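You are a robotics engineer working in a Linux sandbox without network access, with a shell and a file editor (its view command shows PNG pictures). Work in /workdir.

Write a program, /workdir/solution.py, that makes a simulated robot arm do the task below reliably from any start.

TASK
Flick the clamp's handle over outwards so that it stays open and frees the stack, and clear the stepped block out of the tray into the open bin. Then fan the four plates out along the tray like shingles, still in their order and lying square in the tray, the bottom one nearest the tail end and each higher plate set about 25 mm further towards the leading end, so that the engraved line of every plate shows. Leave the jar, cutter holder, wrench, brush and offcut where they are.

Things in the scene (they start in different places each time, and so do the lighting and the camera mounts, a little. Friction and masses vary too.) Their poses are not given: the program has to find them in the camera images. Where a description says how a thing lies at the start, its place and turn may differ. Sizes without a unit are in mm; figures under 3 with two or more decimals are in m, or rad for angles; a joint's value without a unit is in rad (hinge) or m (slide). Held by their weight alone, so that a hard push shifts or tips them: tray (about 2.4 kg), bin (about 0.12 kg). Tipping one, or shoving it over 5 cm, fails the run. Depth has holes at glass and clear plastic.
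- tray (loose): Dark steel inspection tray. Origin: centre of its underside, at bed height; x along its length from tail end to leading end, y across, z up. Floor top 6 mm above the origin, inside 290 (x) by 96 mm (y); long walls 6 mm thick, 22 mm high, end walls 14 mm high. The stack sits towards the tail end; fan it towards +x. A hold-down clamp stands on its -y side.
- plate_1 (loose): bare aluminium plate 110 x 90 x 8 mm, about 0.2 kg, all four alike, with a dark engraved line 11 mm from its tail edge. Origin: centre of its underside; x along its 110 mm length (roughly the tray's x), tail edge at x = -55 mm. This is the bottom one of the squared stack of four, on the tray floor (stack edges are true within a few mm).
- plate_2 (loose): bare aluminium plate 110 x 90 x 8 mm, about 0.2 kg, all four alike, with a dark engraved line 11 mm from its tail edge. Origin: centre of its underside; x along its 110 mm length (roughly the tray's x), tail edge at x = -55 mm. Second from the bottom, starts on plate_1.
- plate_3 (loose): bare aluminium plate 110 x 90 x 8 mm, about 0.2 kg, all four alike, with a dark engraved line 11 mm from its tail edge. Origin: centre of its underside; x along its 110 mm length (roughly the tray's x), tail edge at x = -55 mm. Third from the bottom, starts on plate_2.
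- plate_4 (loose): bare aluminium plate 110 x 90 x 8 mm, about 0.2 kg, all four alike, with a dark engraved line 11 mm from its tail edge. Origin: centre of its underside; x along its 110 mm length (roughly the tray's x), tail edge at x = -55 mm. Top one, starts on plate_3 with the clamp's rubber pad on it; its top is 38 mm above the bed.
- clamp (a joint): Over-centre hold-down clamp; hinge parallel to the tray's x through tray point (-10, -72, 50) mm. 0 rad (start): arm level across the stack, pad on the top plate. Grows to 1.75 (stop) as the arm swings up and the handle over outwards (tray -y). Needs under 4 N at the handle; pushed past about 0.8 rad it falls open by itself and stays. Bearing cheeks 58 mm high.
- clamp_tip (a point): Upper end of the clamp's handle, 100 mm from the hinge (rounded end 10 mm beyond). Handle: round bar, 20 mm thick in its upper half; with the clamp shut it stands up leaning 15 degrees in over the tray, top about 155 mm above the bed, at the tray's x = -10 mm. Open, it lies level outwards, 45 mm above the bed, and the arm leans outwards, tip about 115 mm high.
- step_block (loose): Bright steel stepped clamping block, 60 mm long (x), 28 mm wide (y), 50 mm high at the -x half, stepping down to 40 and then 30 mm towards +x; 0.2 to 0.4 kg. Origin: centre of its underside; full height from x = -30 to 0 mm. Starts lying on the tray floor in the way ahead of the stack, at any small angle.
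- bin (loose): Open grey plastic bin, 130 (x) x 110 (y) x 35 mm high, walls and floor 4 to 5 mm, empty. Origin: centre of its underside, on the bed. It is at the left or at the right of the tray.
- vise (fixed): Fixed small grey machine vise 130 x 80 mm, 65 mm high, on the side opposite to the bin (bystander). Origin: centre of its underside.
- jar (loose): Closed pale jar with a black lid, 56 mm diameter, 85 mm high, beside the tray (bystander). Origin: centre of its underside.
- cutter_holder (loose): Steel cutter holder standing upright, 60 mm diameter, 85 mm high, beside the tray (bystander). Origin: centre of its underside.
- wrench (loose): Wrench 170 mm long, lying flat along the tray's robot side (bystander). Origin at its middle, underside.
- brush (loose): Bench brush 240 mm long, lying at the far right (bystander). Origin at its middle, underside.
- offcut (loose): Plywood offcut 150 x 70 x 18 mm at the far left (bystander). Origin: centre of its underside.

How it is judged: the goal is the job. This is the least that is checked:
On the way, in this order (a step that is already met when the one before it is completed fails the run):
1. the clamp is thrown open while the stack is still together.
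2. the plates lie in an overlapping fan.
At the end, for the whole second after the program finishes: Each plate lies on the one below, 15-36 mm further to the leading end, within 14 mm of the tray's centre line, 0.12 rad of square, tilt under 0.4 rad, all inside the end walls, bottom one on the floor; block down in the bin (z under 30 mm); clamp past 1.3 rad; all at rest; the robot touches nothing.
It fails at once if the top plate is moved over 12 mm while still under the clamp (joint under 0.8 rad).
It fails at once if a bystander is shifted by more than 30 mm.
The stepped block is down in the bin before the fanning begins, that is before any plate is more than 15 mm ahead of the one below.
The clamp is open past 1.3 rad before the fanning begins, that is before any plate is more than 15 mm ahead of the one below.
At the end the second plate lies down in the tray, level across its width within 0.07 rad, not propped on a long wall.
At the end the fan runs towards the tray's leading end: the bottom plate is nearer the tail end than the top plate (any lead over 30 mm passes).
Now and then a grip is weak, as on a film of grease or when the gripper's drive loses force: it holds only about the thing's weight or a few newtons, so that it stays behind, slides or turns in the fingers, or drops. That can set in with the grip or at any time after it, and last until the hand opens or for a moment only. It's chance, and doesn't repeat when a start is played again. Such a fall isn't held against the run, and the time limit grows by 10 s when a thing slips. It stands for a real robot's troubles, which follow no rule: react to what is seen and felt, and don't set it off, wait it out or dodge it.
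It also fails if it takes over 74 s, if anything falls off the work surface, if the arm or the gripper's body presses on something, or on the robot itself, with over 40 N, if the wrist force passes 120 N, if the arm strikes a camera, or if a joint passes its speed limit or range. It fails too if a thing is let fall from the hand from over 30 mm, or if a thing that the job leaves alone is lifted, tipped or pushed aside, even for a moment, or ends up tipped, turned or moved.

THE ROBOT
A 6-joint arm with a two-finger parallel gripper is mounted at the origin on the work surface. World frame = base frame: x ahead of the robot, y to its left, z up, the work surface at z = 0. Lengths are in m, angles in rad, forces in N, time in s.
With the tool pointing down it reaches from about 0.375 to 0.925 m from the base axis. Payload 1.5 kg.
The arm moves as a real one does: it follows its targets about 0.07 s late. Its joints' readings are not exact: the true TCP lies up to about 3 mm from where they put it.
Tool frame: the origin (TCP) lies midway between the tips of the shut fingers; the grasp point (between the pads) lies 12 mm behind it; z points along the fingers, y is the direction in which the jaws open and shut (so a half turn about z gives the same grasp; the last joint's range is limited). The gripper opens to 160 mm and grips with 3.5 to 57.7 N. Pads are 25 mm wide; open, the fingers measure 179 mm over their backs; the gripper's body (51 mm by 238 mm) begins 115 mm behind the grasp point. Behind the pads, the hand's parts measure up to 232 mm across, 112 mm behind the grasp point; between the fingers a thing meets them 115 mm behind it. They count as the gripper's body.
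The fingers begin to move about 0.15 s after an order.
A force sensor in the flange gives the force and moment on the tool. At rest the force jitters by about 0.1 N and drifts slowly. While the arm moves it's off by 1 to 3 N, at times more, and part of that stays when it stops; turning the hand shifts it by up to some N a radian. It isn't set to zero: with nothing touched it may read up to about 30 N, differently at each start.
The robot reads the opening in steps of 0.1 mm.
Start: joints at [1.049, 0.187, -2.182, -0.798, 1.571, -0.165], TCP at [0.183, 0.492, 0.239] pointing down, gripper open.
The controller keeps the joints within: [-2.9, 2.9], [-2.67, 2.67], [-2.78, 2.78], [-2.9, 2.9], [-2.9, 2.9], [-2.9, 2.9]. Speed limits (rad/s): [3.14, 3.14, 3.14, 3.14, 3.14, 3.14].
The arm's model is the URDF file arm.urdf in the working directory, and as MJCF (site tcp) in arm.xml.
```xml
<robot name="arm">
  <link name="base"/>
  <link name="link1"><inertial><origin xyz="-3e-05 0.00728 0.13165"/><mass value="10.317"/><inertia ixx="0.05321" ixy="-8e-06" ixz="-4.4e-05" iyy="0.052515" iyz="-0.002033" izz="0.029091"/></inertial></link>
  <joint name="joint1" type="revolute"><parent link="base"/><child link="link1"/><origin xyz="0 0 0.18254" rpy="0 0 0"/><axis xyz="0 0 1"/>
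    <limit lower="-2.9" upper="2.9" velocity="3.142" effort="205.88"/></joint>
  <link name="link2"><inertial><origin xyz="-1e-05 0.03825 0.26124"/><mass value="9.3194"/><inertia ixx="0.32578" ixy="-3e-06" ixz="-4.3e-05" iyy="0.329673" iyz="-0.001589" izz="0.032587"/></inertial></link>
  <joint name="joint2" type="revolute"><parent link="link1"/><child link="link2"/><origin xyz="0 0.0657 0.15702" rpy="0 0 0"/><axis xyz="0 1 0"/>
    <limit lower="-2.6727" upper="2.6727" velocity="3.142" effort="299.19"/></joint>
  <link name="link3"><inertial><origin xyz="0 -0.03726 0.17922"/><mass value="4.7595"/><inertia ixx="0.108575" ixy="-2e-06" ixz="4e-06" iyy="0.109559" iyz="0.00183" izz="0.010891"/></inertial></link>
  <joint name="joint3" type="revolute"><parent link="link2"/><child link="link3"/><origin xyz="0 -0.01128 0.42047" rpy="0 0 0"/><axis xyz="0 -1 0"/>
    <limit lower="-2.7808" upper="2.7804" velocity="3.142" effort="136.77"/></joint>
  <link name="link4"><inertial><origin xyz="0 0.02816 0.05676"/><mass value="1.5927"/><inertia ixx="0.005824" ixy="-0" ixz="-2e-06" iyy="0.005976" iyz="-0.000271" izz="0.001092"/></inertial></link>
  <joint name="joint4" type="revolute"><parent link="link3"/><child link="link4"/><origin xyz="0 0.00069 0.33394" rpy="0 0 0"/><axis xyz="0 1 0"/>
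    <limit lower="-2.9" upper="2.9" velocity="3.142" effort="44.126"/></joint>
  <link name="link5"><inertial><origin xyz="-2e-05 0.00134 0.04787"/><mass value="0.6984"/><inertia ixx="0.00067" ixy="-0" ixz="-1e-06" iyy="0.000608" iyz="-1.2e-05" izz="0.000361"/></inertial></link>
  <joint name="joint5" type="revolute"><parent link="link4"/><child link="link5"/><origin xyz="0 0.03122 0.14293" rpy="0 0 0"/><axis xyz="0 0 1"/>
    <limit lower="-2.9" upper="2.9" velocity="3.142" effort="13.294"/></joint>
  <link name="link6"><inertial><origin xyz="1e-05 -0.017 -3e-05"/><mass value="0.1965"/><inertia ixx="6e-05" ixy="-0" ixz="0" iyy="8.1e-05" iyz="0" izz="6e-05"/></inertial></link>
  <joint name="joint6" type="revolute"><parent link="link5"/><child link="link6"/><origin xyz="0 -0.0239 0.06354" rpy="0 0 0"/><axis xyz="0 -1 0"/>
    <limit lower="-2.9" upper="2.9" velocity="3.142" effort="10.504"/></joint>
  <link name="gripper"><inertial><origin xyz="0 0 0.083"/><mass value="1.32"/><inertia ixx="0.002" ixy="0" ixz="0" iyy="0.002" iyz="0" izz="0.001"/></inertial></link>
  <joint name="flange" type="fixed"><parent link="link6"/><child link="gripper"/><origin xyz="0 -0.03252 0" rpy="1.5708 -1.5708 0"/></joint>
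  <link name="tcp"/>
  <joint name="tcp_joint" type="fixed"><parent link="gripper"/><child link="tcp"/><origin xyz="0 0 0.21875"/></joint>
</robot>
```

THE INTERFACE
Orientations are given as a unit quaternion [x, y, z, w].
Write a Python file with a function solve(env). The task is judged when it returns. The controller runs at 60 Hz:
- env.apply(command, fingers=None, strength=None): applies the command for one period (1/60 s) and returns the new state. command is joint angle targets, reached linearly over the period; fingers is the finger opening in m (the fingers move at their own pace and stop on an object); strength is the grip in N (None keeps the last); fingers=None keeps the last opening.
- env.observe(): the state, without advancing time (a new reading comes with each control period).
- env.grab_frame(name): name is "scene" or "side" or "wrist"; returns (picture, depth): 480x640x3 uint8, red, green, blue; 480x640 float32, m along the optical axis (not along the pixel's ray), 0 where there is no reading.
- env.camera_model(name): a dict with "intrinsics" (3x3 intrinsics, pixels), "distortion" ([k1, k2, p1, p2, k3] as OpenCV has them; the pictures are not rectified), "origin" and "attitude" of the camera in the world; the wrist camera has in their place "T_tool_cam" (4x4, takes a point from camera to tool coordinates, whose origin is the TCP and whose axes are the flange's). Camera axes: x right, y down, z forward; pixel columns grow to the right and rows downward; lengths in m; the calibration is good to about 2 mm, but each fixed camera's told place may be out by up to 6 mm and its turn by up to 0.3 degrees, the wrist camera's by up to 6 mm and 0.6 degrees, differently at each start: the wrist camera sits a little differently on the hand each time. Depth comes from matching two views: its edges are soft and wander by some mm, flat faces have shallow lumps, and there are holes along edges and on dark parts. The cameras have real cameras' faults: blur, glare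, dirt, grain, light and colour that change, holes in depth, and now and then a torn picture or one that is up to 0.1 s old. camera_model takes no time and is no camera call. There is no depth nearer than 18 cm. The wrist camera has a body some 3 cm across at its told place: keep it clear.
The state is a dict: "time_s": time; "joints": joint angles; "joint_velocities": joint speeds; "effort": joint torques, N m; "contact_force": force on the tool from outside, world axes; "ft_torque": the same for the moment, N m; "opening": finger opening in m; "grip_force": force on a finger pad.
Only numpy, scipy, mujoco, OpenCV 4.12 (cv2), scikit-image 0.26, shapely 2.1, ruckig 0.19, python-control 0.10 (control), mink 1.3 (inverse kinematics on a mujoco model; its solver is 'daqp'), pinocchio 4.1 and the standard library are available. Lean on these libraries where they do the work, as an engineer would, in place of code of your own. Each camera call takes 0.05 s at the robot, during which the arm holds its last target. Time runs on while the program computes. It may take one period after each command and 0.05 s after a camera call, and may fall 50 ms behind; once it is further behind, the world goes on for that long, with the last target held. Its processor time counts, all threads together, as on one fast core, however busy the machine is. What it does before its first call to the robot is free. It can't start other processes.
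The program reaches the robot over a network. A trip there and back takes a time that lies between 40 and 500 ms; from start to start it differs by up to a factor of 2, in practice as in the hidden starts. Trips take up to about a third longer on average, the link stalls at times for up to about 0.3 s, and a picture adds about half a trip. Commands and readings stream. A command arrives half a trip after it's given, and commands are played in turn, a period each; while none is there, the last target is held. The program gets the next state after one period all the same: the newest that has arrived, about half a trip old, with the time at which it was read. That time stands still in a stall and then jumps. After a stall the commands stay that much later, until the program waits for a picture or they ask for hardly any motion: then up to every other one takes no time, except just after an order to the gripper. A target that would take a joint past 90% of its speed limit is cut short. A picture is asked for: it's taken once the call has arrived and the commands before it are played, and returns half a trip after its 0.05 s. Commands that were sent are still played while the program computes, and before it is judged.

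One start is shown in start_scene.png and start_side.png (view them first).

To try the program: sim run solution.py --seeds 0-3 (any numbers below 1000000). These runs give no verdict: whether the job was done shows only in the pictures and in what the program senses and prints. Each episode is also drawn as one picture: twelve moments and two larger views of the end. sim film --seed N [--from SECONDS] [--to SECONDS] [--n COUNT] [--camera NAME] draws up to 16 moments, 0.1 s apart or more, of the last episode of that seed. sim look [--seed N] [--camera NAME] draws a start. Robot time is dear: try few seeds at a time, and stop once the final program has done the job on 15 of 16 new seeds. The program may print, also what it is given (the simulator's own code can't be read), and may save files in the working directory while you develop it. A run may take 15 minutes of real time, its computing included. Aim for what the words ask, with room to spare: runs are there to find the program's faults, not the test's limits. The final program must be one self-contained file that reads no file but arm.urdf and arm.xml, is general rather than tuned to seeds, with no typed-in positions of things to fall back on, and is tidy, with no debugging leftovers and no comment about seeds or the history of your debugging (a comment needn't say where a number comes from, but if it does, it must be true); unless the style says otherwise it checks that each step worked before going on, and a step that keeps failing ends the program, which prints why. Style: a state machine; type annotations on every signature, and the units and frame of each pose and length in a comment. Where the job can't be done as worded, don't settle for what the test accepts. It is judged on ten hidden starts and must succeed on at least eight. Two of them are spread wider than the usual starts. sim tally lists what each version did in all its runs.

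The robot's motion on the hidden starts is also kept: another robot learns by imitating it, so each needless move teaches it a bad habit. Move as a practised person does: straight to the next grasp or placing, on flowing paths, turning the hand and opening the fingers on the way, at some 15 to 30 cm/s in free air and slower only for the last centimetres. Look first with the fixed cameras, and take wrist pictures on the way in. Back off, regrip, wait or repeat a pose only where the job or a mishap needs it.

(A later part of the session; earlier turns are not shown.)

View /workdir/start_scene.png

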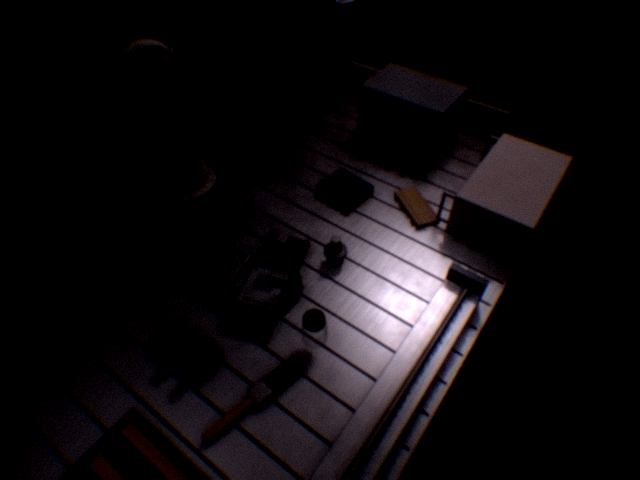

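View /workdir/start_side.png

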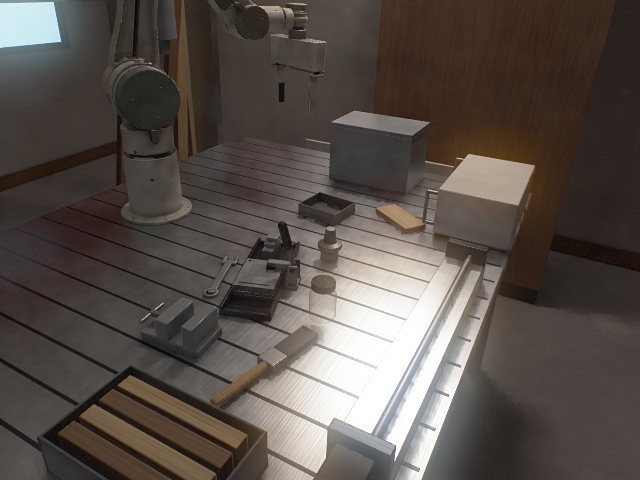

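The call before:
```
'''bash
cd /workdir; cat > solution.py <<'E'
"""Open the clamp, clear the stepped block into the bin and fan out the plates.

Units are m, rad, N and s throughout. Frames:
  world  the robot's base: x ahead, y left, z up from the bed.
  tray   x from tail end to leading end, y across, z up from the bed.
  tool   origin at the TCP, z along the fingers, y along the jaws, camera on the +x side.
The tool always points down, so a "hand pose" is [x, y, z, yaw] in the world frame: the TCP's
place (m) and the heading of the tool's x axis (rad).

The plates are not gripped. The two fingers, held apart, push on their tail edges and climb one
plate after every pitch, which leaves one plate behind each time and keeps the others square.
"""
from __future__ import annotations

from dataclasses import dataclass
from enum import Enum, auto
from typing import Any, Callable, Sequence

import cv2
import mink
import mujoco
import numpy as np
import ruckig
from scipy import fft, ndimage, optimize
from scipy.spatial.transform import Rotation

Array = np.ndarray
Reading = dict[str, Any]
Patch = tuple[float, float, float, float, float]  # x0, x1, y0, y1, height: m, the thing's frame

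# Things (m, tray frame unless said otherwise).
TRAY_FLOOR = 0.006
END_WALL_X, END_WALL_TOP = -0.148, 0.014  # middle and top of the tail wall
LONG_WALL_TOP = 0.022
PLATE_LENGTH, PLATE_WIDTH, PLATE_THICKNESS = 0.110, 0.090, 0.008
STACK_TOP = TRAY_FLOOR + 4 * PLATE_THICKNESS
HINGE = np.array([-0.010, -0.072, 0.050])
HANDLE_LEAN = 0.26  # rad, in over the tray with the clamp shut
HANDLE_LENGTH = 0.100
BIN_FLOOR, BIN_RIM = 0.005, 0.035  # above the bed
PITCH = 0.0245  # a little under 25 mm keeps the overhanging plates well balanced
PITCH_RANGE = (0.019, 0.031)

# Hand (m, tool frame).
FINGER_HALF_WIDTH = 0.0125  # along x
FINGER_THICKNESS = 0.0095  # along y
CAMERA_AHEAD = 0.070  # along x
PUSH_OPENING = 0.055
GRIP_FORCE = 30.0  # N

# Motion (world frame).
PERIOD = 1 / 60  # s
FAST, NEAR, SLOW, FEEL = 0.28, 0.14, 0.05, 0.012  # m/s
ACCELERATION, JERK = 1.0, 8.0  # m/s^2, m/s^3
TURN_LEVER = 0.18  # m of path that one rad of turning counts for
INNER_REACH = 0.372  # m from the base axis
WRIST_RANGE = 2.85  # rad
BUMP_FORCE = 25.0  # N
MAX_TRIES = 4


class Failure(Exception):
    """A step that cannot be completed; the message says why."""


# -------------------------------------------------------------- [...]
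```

View /workdir/dev/v.png

```text
State.SIGHT_TRAY 0.25 [ 0.5573 -0.0358  1.2303] [ 0.486  0.33  -0.03 ] [-5.   2.7  0. ]
State.SIGHT_TRAY 0.26 [ 0.511  -0.0972  1.6363] [0.445 0.311 2.92 ] [-0.4  1.8  0. ]
State.SIGHT_TRAY 0.28 [ 0.4558 -0.0726  1.9357] [0.313 0.369 2.822] [-3.1 -2.4  0. ]
State.SIGHT_TRAY 0.27 [ 0.5533 -0.0621  1.1606] [ 0.432 -0.323  3.033] [-4.3  3.4  0. ]
State.SIGHT_TRAY 0.27 [0.4936 0.1198 1.2253] [0.415 0.366 2.933] [0.8 1.8 0. ]
State.SIGHT_TRAY 0.28 [0.4646 0.0878 1.3897] [ 0.352 -0.308  0.149] [3.7 3.2 0. ]
State.SIGHT_TRAY 0.27 [ 0.5533 -0.0621  1.1606] [ 0.432 -0.323  3.033] [-4.   3.3  0. ]
    [ 0.5585 -0.0648  1.1858] 0.92 0.019 0.029 [-0.0277  0.0012] 0.01 0.99 0.004148409492879812 [-0.09316602 -0.09165302 -0.08603799 -0.08261303]
    [ 0.5564 -0.0654  1.1851] 0.92 0.02 0.035 [-0.0268  0.0014] 0.007 1.0 0.020121256776283125 [-0.08687112 -0.08632019 -0.08292421 -0.08234641]
State.SIGHT_TRAY 0.26 [ 0.4558 -0.0726  1.9357] [0.311 0.37  2.817] [-3.1 -2.5  0. ]
    [ 0.4549 -0.0721  1.9643] 0.92 0.019 0.029 [-0.0411 -0.0002] -0.013 0.99 0.04221469304198999 [-0.1098765  -0.10605104 -0.10198409 -0.0968932 ]
    [ 0.4546 -0.072   1.9711] 0.92 0.02 0.03 [-0.0404  0.0008] -0.012 0.99 0.01629694921031058 [-0.10345583 -0.10066951 -0.09892019 -0.09557294]
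State.SIGHT_TRAY 0.26 [ 0.5573 -0.0358  1.2303] [ 0.486  0.33  -0.037] [-4.9  2.7  0. ]
    [ 0.5588 -0.0407  1.2426] 0.93 0.021 0.028 [-0.0324  0.0012] -0.03 0.99 0.0060368304604452305 [-0.09848038 -0.0960963  -0.09077353 -0.08658207]
    [ 0.5577 -0.0407  1.243 ] 0.92 0.021 0.031 [-0.0313  0.0012] -0.022 1.0 0.014909952723921455 [-0.09240138 -0.09145192 -0.08811376 -0.08665076]
```

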